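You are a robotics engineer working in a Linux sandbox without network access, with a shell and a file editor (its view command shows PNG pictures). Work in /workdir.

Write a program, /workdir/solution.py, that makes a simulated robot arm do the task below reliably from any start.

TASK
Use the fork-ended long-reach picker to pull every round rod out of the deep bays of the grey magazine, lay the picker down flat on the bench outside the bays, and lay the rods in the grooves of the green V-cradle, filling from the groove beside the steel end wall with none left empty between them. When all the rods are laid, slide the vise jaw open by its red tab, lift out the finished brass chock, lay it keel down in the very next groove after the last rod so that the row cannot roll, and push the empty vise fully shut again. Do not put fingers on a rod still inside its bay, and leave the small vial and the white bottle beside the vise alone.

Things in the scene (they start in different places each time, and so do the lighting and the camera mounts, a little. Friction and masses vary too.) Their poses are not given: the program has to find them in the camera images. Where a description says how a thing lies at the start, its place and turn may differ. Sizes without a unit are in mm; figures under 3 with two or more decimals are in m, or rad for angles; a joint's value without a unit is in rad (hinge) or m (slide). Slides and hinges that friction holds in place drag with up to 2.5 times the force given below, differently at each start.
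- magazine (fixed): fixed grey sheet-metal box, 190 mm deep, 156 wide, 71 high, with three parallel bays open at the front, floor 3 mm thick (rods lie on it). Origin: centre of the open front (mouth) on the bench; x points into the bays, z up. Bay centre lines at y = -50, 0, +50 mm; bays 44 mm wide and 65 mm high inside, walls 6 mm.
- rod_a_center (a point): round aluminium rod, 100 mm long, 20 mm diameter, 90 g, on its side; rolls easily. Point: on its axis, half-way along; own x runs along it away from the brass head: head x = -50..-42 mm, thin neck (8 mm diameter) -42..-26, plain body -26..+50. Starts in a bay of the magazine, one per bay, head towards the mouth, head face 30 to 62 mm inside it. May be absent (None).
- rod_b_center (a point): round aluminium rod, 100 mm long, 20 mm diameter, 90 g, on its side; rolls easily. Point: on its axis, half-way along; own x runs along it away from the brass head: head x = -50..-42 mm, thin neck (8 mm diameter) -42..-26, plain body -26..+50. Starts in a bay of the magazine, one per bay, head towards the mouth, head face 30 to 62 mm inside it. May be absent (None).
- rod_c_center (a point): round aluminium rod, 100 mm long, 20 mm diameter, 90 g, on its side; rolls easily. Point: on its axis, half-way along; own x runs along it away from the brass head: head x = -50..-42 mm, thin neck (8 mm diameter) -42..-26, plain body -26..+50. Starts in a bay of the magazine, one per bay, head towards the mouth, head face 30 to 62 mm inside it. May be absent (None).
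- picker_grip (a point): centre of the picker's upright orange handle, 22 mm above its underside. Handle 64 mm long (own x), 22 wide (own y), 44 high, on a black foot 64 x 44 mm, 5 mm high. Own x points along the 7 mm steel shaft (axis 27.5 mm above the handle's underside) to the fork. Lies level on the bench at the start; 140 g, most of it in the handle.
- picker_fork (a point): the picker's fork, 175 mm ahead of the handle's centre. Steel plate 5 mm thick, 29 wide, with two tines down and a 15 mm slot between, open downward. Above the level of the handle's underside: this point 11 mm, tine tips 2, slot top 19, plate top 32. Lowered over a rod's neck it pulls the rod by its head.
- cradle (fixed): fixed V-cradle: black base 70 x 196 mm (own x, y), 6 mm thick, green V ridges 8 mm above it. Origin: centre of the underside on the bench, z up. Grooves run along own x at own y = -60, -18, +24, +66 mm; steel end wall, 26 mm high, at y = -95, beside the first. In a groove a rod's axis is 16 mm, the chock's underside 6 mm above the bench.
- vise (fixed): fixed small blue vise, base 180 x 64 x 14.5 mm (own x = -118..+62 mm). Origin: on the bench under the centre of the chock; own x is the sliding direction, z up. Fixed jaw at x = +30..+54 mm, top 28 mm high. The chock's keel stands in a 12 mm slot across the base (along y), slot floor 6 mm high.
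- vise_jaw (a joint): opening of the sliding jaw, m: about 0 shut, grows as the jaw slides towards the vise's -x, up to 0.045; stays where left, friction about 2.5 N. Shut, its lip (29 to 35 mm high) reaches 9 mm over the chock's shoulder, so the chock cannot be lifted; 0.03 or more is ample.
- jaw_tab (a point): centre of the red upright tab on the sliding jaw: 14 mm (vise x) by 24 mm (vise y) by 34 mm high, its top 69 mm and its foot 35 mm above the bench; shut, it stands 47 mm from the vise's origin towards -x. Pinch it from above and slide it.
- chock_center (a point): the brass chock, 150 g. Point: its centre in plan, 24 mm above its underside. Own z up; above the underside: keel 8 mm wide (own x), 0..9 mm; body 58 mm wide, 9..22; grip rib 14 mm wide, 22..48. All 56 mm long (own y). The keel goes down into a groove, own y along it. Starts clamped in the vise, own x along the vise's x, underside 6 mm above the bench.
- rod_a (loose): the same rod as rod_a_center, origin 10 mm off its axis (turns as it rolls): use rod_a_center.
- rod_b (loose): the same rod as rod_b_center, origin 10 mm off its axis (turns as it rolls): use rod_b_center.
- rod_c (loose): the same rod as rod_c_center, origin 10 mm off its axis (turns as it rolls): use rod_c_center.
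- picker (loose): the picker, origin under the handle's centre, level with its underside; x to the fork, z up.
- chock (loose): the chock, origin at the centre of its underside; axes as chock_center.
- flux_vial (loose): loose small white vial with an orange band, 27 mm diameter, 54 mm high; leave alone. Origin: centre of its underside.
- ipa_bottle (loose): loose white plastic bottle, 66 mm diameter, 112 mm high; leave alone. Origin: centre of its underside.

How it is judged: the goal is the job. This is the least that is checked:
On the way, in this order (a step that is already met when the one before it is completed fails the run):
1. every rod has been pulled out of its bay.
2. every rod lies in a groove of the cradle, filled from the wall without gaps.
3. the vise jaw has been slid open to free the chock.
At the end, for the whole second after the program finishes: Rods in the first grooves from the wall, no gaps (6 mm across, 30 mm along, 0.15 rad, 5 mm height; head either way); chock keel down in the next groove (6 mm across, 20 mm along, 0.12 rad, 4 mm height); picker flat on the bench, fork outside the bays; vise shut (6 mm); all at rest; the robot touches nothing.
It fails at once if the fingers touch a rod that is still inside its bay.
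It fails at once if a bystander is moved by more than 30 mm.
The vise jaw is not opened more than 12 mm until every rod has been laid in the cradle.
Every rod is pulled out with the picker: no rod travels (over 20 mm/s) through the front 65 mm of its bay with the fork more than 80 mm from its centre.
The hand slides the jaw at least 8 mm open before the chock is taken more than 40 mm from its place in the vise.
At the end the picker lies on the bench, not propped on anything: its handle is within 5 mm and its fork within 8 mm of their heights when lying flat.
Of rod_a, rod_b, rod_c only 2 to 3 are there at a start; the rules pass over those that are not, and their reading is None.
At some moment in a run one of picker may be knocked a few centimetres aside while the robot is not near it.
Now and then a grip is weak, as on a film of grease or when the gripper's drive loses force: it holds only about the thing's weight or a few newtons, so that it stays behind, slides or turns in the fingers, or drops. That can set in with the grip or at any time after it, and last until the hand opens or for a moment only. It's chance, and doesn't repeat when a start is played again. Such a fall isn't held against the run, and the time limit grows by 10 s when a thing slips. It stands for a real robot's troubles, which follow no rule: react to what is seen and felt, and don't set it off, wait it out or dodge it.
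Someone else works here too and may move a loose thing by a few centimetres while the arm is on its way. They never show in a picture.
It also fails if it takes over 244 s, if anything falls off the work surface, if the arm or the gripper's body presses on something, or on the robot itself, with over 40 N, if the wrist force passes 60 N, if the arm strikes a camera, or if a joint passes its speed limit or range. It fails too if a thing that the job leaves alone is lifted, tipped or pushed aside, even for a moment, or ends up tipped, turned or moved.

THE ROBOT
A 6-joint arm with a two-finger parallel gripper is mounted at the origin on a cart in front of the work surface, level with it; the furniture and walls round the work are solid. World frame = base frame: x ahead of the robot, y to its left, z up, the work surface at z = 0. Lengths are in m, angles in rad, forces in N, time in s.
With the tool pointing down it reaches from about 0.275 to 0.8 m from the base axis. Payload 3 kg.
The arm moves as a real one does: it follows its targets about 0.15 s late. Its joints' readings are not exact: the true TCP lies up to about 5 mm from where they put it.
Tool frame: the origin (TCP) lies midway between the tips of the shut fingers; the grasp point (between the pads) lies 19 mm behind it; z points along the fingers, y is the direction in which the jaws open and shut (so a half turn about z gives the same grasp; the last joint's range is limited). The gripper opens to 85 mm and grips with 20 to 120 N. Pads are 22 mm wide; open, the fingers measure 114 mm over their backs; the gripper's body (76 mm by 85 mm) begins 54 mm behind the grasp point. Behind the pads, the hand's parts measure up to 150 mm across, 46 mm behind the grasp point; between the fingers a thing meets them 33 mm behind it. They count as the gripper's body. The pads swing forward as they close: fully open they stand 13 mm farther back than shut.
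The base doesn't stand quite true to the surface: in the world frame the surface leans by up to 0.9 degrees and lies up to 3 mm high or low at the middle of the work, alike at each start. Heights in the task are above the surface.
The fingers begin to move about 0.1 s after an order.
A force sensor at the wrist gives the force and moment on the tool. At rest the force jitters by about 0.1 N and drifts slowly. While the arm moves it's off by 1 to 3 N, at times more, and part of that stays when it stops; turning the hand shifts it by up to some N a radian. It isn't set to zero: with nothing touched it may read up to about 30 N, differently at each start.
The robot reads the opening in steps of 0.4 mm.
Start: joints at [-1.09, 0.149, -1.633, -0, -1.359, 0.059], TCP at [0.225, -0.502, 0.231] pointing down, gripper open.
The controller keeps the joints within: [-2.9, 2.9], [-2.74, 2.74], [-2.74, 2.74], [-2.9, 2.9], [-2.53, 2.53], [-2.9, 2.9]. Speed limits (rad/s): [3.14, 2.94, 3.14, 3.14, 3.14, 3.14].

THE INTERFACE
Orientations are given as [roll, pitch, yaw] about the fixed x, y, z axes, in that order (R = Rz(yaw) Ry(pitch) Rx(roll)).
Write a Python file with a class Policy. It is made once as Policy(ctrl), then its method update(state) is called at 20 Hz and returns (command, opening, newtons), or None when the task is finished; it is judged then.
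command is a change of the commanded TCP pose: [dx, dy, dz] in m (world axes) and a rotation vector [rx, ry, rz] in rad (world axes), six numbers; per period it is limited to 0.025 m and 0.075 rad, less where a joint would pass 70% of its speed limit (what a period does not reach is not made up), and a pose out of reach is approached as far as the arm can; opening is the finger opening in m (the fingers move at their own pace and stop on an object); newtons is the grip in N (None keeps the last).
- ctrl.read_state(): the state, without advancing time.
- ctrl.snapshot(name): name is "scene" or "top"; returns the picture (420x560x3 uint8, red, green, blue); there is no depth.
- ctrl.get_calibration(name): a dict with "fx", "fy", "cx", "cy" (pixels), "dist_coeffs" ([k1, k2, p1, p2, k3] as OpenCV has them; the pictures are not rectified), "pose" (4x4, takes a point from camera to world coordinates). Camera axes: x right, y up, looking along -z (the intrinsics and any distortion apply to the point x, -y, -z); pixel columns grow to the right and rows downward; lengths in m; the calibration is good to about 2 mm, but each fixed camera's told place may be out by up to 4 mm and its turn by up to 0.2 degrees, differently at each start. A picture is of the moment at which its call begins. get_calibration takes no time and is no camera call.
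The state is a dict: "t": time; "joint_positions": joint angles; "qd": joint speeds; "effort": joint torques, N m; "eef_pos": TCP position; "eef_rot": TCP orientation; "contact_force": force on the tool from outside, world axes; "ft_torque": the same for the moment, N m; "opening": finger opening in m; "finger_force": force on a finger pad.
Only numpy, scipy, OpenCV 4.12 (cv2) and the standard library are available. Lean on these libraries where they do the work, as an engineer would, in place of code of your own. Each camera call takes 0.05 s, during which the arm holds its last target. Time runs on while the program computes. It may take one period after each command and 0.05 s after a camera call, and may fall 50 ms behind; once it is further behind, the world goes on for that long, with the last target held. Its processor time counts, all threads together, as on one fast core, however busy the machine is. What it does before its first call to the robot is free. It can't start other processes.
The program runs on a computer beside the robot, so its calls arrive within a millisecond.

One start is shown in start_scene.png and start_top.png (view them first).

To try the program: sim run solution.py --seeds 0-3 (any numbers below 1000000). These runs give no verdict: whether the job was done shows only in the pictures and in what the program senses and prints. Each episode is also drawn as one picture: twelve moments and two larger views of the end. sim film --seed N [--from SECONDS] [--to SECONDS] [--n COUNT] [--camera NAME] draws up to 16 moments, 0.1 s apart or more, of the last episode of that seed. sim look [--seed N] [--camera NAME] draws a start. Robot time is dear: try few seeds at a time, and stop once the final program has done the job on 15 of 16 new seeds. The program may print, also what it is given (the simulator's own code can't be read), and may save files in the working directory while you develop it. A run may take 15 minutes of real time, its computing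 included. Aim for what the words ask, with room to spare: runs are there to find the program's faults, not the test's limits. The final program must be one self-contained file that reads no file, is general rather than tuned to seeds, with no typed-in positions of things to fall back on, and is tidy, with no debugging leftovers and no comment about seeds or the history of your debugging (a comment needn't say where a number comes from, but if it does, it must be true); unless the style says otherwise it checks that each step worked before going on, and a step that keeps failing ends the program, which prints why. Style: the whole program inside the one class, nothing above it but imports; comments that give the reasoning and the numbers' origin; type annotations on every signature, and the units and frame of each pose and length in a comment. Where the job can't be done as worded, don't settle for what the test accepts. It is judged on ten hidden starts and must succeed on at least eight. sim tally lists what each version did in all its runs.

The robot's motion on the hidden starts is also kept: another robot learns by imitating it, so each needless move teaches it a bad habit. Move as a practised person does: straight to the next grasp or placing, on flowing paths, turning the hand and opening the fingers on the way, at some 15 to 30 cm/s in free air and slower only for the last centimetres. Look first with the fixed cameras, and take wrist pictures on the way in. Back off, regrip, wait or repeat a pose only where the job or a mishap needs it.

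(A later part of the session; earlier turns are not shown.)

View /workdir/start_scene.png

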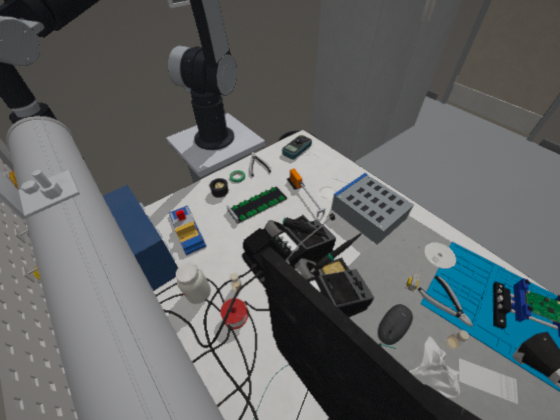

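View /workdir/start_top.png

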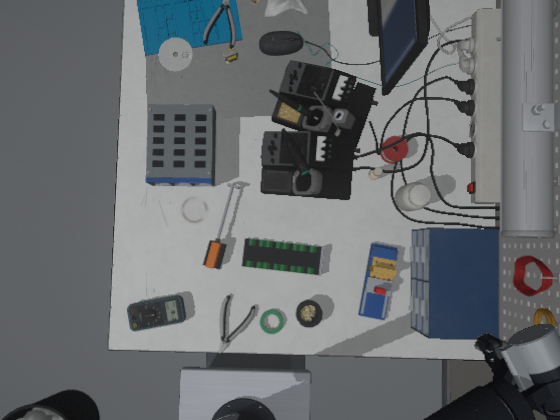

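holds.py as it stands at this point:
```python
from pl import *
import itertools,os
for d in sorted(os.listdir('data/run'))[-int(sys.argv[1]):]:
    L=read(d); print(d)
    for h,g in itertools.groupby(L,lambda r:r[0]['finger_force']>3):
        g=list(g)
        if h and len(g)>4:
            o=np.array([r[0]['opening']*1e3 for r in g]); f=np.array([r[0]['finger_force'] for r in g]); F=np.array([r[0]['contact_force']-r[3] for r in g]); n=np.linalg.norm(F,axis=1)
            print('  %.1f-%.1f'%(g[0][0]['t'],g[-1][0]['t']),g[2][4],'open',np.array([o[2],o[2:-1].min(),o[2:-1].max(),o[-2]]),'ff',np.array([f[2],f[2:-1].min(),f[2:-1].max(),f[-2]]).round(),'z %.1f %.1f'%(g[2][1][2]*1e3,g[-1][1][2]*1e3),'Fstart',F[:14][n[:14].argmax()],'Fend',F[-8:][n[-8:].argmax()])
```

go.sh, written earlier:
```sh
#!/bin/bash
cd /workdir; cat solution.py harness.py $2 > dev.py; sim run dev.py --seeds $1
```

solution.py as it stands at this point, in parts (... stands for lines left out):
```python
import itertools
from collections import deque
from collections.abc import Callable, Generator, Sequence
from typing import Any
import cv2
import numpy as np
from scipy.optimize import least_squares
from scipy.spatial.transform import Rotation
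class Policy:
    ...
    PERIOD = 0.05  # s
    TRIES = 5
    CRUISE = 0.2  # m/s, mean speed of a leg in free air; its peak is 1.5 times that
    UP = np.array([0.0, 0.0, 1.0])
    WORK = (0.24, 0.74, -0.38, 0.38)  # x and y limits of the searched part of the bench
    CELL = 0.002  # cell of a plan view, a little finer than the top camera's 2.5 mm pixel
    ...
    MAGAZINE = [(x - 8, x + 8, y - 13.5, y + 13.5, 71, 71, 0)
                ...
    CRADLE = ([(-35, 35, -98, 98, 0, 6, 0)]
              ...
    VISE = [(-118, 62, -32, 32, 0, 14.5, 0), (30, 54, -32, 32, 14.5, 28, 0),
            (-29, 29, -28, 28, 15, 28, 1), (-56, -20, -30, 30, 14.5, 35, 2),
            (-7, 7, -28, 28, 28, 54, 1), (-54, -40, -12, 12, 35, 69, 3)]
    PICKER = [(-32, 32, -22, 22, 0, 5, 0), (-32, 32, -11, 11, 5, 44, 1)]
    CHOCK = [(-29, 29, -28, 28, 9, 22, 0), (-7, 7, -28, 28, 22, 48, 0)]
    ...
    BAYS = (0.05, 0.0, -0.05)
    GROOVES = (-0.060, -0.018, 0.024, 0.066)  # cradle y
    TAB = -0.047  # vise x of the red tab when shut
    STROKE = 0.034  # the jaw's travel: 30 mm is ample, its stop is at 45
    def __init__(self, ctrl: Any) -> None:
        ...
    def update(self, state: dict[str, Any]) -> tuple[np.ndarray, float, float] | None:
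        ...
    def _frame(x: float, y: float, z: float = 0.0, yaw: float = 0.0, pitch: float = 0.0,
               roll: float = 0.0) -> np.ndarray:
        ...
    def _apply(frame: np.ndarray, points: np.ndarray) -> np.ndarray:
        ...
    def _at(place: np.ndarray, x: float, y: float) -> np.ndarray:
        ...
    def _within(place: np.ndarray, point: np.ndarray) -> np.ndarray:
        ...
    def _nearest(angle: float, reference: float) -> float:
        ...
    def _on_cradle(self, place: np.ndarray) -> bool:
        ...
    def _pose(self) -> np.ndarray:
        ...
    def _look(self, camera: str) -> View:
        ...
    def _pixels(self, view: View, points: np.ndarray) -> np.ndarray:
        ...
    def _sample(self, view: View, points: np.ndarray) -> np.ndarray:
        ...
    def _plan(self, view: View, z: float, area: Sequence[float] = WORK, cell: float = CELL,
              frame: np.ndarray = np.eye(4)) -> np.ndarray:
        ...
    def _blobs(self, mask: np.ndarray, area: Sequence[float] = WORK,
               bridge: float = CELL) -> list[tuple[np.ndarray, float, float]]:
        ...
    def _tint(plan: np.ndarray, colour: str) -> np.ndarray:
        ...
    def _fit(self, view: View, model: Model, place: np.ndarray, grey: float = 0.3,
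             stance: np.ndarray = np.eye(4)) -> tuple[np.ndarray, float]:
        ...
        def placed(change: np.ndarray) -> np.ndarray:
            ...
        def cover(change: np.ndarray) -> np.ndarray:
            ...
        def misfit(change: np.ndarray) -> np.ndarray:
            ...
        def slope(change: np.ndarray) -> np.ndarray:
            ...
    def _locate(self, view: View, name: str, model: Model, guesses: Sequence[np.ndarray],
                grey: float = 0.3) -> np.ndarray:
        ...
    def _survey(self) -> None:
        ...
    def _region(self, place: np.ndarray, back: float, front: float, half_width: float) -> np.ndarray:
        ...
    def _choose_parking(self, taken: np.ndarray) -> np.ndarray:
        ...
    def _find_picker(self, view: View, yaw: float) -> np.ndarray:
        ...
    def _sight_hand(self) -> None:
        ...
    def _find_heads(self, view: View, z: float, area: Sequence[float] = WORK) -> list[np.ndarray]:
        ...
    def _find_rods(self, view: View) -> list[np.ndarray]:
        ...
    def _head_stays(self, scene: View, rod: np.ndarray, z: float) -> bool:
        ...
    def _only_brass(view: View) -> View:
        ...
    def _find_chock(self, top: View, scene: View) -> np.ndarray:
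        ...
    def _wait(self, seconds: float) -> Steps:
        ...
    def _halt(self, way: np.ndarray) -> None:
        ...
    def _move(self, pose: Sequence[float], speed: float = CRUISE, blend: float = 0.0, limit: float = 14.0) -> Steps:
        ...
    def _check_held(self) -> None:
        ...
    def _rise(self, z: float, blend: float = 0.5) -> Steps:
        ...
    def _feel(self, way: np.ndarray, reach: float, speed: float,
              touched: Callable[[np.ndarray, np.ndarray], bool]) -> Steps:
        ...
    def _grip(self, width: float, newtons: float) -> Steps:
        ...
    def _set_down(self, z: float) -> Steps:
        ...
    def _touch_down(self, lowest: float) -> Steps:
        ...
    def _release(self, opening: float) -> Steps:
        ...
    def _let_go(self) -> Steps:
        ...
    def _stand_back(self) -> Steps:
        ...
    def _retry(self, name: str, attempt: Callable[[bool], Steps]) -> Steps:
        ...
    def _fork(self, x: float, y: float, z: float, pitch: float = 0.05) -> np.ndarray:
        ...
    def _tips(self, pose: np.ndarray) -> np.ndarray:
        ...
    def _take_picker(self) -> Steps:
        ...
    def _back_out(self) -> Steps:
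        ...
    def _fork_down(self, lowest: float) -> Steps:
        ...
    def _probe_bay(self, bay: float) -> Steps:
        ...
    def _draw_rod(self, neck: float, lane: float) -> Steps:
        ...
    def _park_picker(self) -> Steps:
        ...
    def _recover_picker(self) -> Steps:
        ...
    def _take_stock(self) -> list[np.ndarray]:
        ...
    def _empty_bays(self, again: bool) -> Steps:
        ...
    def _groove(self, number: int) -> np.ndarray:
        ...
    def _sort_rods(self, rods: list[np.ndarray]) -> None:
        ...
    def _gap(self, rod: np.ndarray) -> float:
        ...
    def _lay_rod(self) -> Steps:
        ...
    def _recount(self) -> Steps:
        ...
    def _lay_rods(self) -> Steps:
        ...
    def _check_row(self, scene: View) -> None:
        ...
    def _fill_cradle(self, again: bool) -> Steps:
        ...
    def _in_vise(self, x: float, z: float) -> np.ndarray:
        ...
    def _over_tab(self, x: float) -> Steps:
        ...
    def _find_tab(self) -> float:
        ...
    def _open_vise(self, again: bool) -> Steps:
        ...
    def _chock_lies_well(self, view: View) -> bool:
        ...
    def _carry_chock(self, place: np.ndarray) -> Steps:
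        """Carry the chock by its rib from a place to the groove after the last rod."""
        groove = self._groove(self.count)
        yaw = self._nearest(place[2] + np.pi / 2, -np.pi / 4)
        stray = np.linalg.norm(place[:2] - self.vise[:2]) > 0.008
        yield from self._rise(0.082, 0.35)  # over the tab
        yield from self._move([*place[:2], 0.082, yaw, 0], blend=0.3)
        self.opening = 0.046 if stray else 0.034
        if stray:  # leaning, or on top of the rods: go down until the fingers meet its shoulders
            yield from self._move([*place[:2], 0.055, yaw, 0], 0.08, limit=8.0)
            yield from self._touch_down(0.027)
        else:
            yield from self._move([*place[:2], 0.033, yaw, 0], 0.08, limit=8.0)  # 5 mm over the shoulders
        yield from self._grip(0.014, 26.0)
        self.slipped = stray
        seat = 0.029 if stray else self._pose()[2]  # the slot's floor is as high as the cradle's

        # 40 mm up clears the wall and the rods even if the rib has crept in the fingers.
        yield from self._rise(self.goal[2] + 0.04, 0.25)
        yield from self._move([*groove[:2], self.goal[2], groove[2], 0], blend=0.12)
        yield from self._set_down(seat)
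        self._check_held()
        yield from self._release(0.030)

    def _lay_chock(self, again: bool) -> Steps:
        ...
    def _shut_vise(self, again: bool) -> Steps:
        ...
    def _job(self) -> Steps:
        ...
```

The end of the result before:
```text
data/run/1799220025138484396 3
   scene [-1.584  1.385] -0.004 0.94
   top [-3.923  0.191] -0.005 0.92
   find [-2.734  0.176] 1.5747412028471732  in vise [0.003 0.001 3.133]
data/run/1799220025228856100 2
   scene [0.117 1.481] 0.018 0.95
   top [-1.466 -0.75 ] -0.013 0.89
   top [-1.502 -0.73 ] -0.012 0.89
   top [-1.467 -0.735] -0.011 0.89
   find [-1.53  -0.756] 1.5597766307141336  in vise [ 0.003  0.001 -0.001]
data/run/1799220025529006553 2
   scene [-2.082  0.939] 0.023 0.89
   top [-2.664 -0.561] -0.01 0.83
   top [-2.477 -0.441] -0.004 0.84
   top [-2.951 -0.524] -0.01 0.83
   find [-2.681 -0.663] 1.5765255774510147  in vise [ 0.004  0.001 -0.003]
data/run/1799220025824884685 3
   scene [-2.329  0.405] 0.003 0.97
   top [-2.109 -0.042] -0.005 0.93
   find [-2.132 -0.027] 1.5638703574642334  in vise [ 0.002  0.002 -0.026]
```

```bash
cd /workdir; python3 - <<'E'
s=open('solution.py').read()
s=s.replace('''        yaw = self._nearest(place[2] + np.pi / 2, -np.pi / 4)
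        stray = np.linalg.norm(place[:2] - self.vise[:2]) > 0.008
''','''        stray = np.linalg.norm(place[:2] - self.vise[:2]) > 0.008
        place = place if stray else self.vise
        yaw = self._nearest(place[2] + np.pi / 2, -np.pi / 4)
''')
open('solution.py','w').write(s)
E
time ./go.sh 5-12; python3 holds.py 8
```

```text
seed 5: ran (58.88 s, 0.28 s of it while the program computed)
  peaks (forces smoothed over 0.04 s; joint_speed as a share of its limit): {'wrist_N': 18.27, 'joint_speed': 0.35}; upsets: ['picker knocked at 29.6 s']
  printed:
    /workdir/data/run/1799220808854686363
    sight [-0.4  0.9]; sight [0.5 0.5]; tips [84.  50.   8.7]; -; tips [84.  -0.1  8.7]; -; tips [ 84.6 -50.2   8.4]; -; chock [-1.5 -0.7] 0.000 q0.95; feel [ 425.  -325.1   43.7] [-35.8  -1.9]; tab -45.9; Done: 3 rods and the chock are in the cradle, and the vise is shut.
    T 55.2
    chock [-2. -1.] 0.005 q0.93; rod [ -0.3 -60.7] -0.00; rod [-1.7 25. ] 0.03; rod [ -1.1 -18.2] 0.00; 
seed 6: ran (50.58 s, 0.23 s of it while the program computed)
  peaks (forces smoothed over 0.04 s; joint_speed as a share of its limit): {'wrist_N': 15.46, 'joint_speed': 0.39}; upsets: ['picker knocked at 26.8 s']
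  printed:
    /workdir/data/run/1799220808986611705
    sight [-0.5 -1.9]; sight [0.3 0.7]; tips [84.2 50.   8.8]; -; tips [84.1 -0.2  8.8]; -; tips [ 84.2 -50.1   8.8]; -; 31.9 s, laying the rods: the rod is no longer where it was
    36.1 s, laying the rods: the rod is no longer where it was
    40.4 s, laying the rods: the rod is no longer where it was
    44.6 s, laying the rods: the rod is no longer where it was
    48.9 s, laying the rods: the rod is no longer where it was
    Stopped: laying the rods failed 5 times
seed 7: ran (46.0 s, 0.25 s of it while the program computed)
  peaks (forces smoothed over 0.04 s; joint_speed as a share of its limit): {'wrist_N': 19.49, 'joint_speed': 0.41}; upsets: ['picker knocked at 27.7 s']
  printed:
    /workdir/data/run/1799220809077451119
    sight [ 0.7 -0.8]; sight [0.6 0.9]; tips [85.7 49.7  8.4]; -; tips [85.  -0.1  8.7]; -; tips [ 85.3 -50.1   8.8]; -; 26.7 s, laying the rods: the rod is no longer where it was
    31.1 s, laying the rods: the rod is no longer where it was
    35.5 s, laying the rods: the rod is no longer where it was
    39.9 s, laying the rods: the rod is no longer where it was
    44.3 s, laying the rods: the rod is no longer where it was
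    Stopped: laying the rods failed 5 times
seed 8: ran (65.75 s, 0.2 s of it while the program computed)
  peaks (forces smoothed over 0.04 s; joint_speed as a share of its limit): {'wrist_N': 53.6, 'joint_speed': 0.44}; upsets: ['picker was moved 16 mm at 2.6 s', 'picker knocked at 42.2 s']
  printed:
    /workdir/data/run/1799220808674719143
    sight [-1. -1.]; [slip 4.8 w22 ff 44/61] 5.7 s, emptying the bays: the picker has shifted in the fingers
    tips [-165.4  137.7   24.9]; sight [-0.7 -0.1]; tips [82.9 50.1  8.7]; [slip 13.0 w22 ff 44/61] -; 17.5 s, emptying the bays: the picker has shifted in the fingers
    tips [-165.7  137.5    4.7]; sight [-0.2 -0. ]; -; -; tips [95.8 -0.1  2.3]; tips [ 84.2 -50.2   8.9]; -; 45.9 s, laying the rods: the rod is no longer where it was
    50.4 s, laying the rods: the rod is no longer where it was
    55.0 s, laying the rods: the rod is no longer where it was
    59.5 s, laying the rods: the rod is no longer where it was
    64.0 s, laying the rods: the rod is no longer where it was
    Stopped: laying the rods failed 5 times
seed 9: ran (58.43 s, 0.28 s of it while the program computed)
  peaks (forces smoothed over 0.04 s; joint_speed as a share of its limit): {'wrist_N': 19.17, 'joint_speed': 0.34}; upsets: ['picker was moved 22 mm at 2.7 s', 'picker knocked at 42.0 s']
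  printed:
    /workdir/data/run/1799220995933105232
    sight [0. 0.]; sight [4.5 2.4]; tips [89.2 49.8  8.6]; -; sight [0. 0.]; tips [89.8 -0.2  8.4]; -; tips [ 89.2 -50.2   8.7]; -; chock [-1.3  0.4] 0.017 q0.94; feel [ 429.  -280.    43.7] [-37.4  -1.6]; tab -46.7; Done: 3 rods and the chock are in the cradle, and the vise is shut.
    T 54.9
    chock [-0.7 -0.6] -0.004 q0.92; rod [ -0.5 -59.9] 0.01; rod [-0.2 25.1] 0.02; rod [ -0.6 -18.1] 0.02; 
seed 10: ran (50.26 s, 0.26 s of it while the program computed)
  peaks (forces smoothed over 0.04 s; joint_speed as a share of its limit): {'wrist_N': 18.16, 'joint_speed': 0.38}; upsets: ['picker knocked at 47.9 s']
  printed:
    /workdir/data/run/1799221021474747479
    sight [0.9 1.9]; sight [0.3 0.7]; tips [85.  50.   8.7]; -; tips [85.1 -0.1  8.7]; -; -; tips [ 95.7 -50.1   2.1]; chock [-2.5  1. ] 0.015 q0.90; feel [ 379.7 -262.4   45.5] [-36.5  -0.4]; 48.4 s, shutting the vise: the vise's tab is not to be seen
    48.4 s, shutting the vise: the vise's tab is not to be seen
    48.4 s, shutting the vise: the vise's tab is not to be seen
    48.4 s, shutting the vise: the vise's tab is not to be seen
    48.4 s, shutting the vise: the vise's tab is not to be seen
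    Stopped: shutting the vise failed 5 times
seed 11: ran (57.29 s, 0.29 s of it while the program computed)
  peaks (forces smoothed over 0.04 s; joint_speed as a share of its limit): {'wrist_N': 21.0, 'joint_speed': 0.32}; upsets: ['picker knocked at 26.2 s']
  printed:
    /workdir/data/run/1799221054386989668
    sight [0. 0.]; sight [-6.6 -0.6]; tips [76.7 49.7  8. ]; -; sight [0.3 0.2]; tips [77.2 -0.5  8.3]; -; tips [ 77.2 -50.4   8.3]; -; chock [-2.5  0.8] -0.003 q0.91; feel [ 434.  -268.8   45.4] [-37.3  -0.3]; tab -46.5; Done: 3 rods and the chock are in the cradle, and the vise is shut.
    T 53.8
    chock [-2.5 -0.8] 0.005 q0.87; rod [-0.6 24.8] 0.01; rod [ -0.4 -60. ] 0.03; rod [ -0.4 -17.5] 0.02; 
seed 12: ran (45.98 s, 0.23 s of it while the program computed)
  peaks (forces smoothed over 0.04 s; joint_speed as a share of its limit): {'wrist_N': 15.91, 'joint_speed': 0.46}; upsets: ['picker knocked at 28.6 s']
  printed:
    /workdir/data/run/1799221164614258628
    sight [-0.4  2.7]; sight [0.9 0.9]; tips [83.1 50.   8.8]; -; -; tips [95.7 -0.1  2.1]; tips [ 83.9 -50.1   8.6]; -; [slip 26.2 w20 ff 17/24] 26.4 s, laying the rods: it slipped out of the fingers
    30.9 s, laying the rods: the rod is no longer where it was
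    35.4 s, laying the rods: the rod is no longer where it was
    39.8 s, laying the rods: the rod is no longer where it was
    44.3 s, laying the rods: the rod is no longer where it was
    Stopped: laying the rods failed 5 times
seed 5 drawn, picture: /workdir/pics/film_44_5.png
seed 6 drawn, picture: /workdir/pics/film_44_6.png
seed 7 drawn, picture: /workdir/pics/film_44_7.png
seed 8 drawn, picture: /workdir/pics/film_44_8.png
seed 9 drawn, picture: /workdir/pics/film_44_9.png
seed 10 drawn, picture: /workdir/pics/film_44_10.png
seed 11 drawn, picture: /workdir/pics/film_44_11.png
seed 12 drawn, picture: /workdir/pics/film_44_12.png
8 run
1799220808674719143
  4.5-8.0 _back_out:637 open [21.1 19.9 21.9 19.9] ff [61.  4. 71. 71.] z 10.7 33.3 Fstart [-0.5  0.1 16.8] Fend [-10.3   4.2  58.3]
  9.9-21.1 _back_out:637 open [21.1 21.1 21.9 21.1] ff [61. 11. 71. 71.] z 10.9 13.5 Fstart [-1.2  0.5 18.3] Fend [-6.   1.2 56. ]
  23.2-39.0 _back_out:637 open [21.1 21.1 21.1 21.1] ff [61. 59. 61. 59.] z 10.9 12.4 Fstart [-1.   0.4 19.1] Fend [-0.2 -0.3 -0.1]
  41.5-44.1 _lay_rod:826 open [19.1 19.1 19.1 19.1] ff [24. 23. 24. 23.] z 3.8 11.1 Fstart [0.  0.2 5.7] Fend [-0.1 -1.6  2.9]
1799220808854686363
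  4.9-25.4 _back_out:637 open [21.1 21.1 21.1 21.1] ff [61. 59. 61. 59.] z 10.7 12.1 Fstart [ 1.2 -3.5 15.2] Fend [ 0.  -0.2  0.7]
  27.8-30.5 _lay_rod:826 open [18.7 18.7 18.7 18.7] ff [24. 24. 24. 24.] z 3.7 11.0 Fstart [-0.2  0.6  3.2] Fend [0.2 0.5 0. ]
  33.4-36.1 _lay_rod:826 open [18.7 18.7 18.7 18.7] ff [24. 24. 24. 24.] z 3.7 10.9 Fstart [ 0.  -0.4 -3. ] Fend [-0.1  0.5  0.5]
  39.0-41.6 _lay_rod:826 open [18.7 18.7 18.7 18.7] ff [24. 24. 24. 24.] z 3.7 11.0 Fstart [-0.2  0.5 -2.5] Fend [ 0.2  0.4 -0.2]
  44.5-45.4 _open_vise:902 open [13.5 13.5 13.5 13.5] ff [26. 26. 28. 26.] z 46.1 46.1 Fstart [ 7.2  0.6 18. ] Fend [ 5.4 -0.4 13.1]
  47.3-50.3 _carry_chock:934 open [13.1 13.1 13.1 13.1] ff [32. 30. 32. 30.] z 34.1 35.3 Fstart [17.1 -1.8 -6.6] Fend [-0.1  0.  -0.3]
  53.2-53.4 _shut_vise:970 open [29.9 29.9 29.9 29.9] ff [3. 3. 3. 3.] z 43.8 43.8 Fstart [-13.    2.7   0.6] Fend [-13.    2.7   0.6]
  54.2-54.4 _shut_vise:972 open [29.9 29.9 29.9 29.9] ff [8. 8. 8. 8.] z 43.7 43.6 Fstart [-12.3   0.6   7.9] Fend [-12.3   0.6   7.9]
1799220808986611705
  4.7-25.3 _back_out:637 open [21.1 21.1 21.1 21.1] ff [61. 59. 61. 59.] z 10.8 12.4 Fstart [ 1.2 -3.9 14. ] Fend [ 0.4 -0.3  0. ]
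  27.8-30.3 _lay_rod:826 open [19.1 19.1 19.1 19.1] ff [24. 23. 24. 23.] z 3.6 10.9 Fstart [ 0.4 -0.2  5. ] Fend [0.5 0.1 0.7]
1799220809077451119
  4.6-25.4 _back_out:637 open [21.1 21.1 21.1 21.1] ff [61. 59. 61. 59.] z 10.8 12.1 Fstart [-0.1 -0.  19.2] Fend [0.3 0.  0. ]
1799220995933105232
  4.7-26.4 _back_out:637 open [21.1 21.1 21.1 21.1] ff [61. 59. 61. 59.] z 10.5 11.8 Fstart [-0.3  0.9 16.6] Fend [0.5 0.  0. ]
  28.9-31.3 _lay_rod:826 open [19.1 19.1 19.1 19.1] ff [24. 23. 24. 23.] z 3.7 10.9 Fstart [ 0.6 -0.7  3.6] Fend [-0.3  0.3  0.1]
  33.9-36.3 _lay_rod:826 open [19.1 19.1 19.1 19.1] ff [24. 23. 24. 23.] z 3.6 10.8 Fstart [ 0.5 -0.1  3.3] Fend [ 0.7  0.  -0.1]
  38.9-41.3 _lay_rod:826 open [19.1 19.1 19.1 19.1] ff [24. 23. 24. 23.] z 3.6 10.8 Fstart [ 0.5 -0.   3.2] Fend [0.6 0.  0. ]
  44.2-45.2 _open_vise:902 open [13.5 13.5 13.5 13.5] ff [26. 26. 27. 26.] z 46.0 46.0 Fstart [ 8.   2.8 17.9] Fend [ 6.3 -0.9 12.2]
  47.0-50.0 _carry_chock:934 open [13.5 13.5 13.5 13.5] ff [28. 26. 28. 26.] z 34.1 35.2 Fstart [-3.7  2.4 22.3] Fend [0.4 0.  0. ]
  53.0-53.2 _shut_vise:970 open [29.9 29.9 29.9 29.9] ff [3. 3. 3. 3.] z 43.8 43.8 Fstart [-14.6   2.8  -0.2] Fend [-14.6   2.8  -0.2]
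  53.9-54.1 _shut_vise:972 open [29.9 29.9 29.9 29.9] ff [8. 7. 8. 7.] z 43.7 43.7 Fstart [-11.7   1.1   7.3] Fend [-11.7   1.1   7.3]
1799221021474747479
  4.9-24.1 _back_out:637 open [21.1 21.1 21.1 21.1] ff [61. 59. 61. 59.] z 10.7 12.2 Fstart [ 1.  -3.9 15.2] Fend [ 0.  -0.3  0. ]
  26.8-29.5 _lay_rod:826 open [18.7 18.7 18.7 18.7] ff [24. 24. 24. 24.] z 3.8 11.0 Fstart [ 0.5 -0.1 -2.4] Fend [-0.5  0.   0.2]
  32.4-35.0 _lay_rod:826 open [18.7 18.7 18.7 18.7] ff [24. 24. 24. 24.] z 3.7 11.0 Fstart [ 0.  0. -3.] Fend [ 0.   0.6 -0.2]
  37.9-38.8 _open_vise:902 open [13.5 13.5 13.5 13.5] ff [26. 25. 27. 25.] z 45.8 45.8 Fstart [ 5.   5.8 17.1] Fend [ 3.9  0.  11.2]
  40.7-43.6 _carry_chock:934 open [13.5 13.5 13.5 13.5] ff [29. 27. 31. 27.] z 34.1 35.2 Fstart [15.  -0.1 -5. ] Fend [-0.2 -0.5  0. ]
  47.3-47.6 _shut_vise:972 open [29.9 29.9 29.9 29.9] ff [7. 7. 8. 7.] z 45.5 45.5 Fstart [-12.7   0.    8.5] Fend [-12.7   0.    8.5]
1799221054386989668
  4.5-24.4 _back_out:637 open [21.1 21.1 21.1 21.1] ff [60. 59. 61. 59.] z 10.7 12.3 Fstart [ 6.1 -1.6 20.4] Fend [-0.3 -0.3  0. ]
  27.0-29.6 _lay_rod:826 open [19.1 19.1 19.1 19.1] ff [24. 23. 24. 23.] z 3.7 11.1 Fstart [0.6 0.  5. ] Fend [0.  0.4 0. ]
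  32.4-35.0 _lay_rod:826 open [19.1 19.1 19.1 19.1] ff [24. 23. 24. 23.] z 3.7 10.9 Fstart [0.6 0.  4.5] Fend [ 0.   0.7 -0.6]
  37.9-40.4 _lay_rod:826 open [19.1 19.1 19.1 19.1] ff [24. 23. 24. 23.] z 3.7 11.0 Fstart [0.6 0.  5.6] Fend [ 0.6  0.2 -0.1]
  43.3-44.3 _open_vise:902 open [13.9 13.9 13.9 13.9] ff [27. 27. 28. 27.] z 46.0 45.9 Fstart [ 3.9  5.7 21. ] Fend [ 3.3  3.7 16.5]
  46.1-49.1 _carry_chock:934 open [13.5 13.5 13.5 13.5] ff [28. 26. 30. 27.] z 34.1 35.2 Fstart [ 1.1  2.2 17.7] Fend [ 0.3 -0.1  0.4]
  52.8-53.1 _shut_vise:972 open [29.9 29.9 29.9 29.9] ff [7. 7. 9. 8.] z 45.4 45.3 Fstart [-13.5  -1.2   9.4] Fend [-13.5  -1.2   9.4]
1799221164614258628
  5.0-23.5 _back_out:637 open [21.1 21.1 21.1 21.1] ff [61. 59. 61. 59.] z 10.7 12.1 Fstart [ 0.2 -2.3 15.2] Fend [-0.5  0.   0.4]
  25.8-26.3 _lay_rod:826 open [19.1 19.1 19.1 19.1] ff [24. 16. 24. 16.] z 3.7 16.5 Fstart [ 0.3 -0.5  3.9] Fend [0.  0.  3.3]

real	10m13.789s
user	0m0.141s
sys	0m0.053s
```

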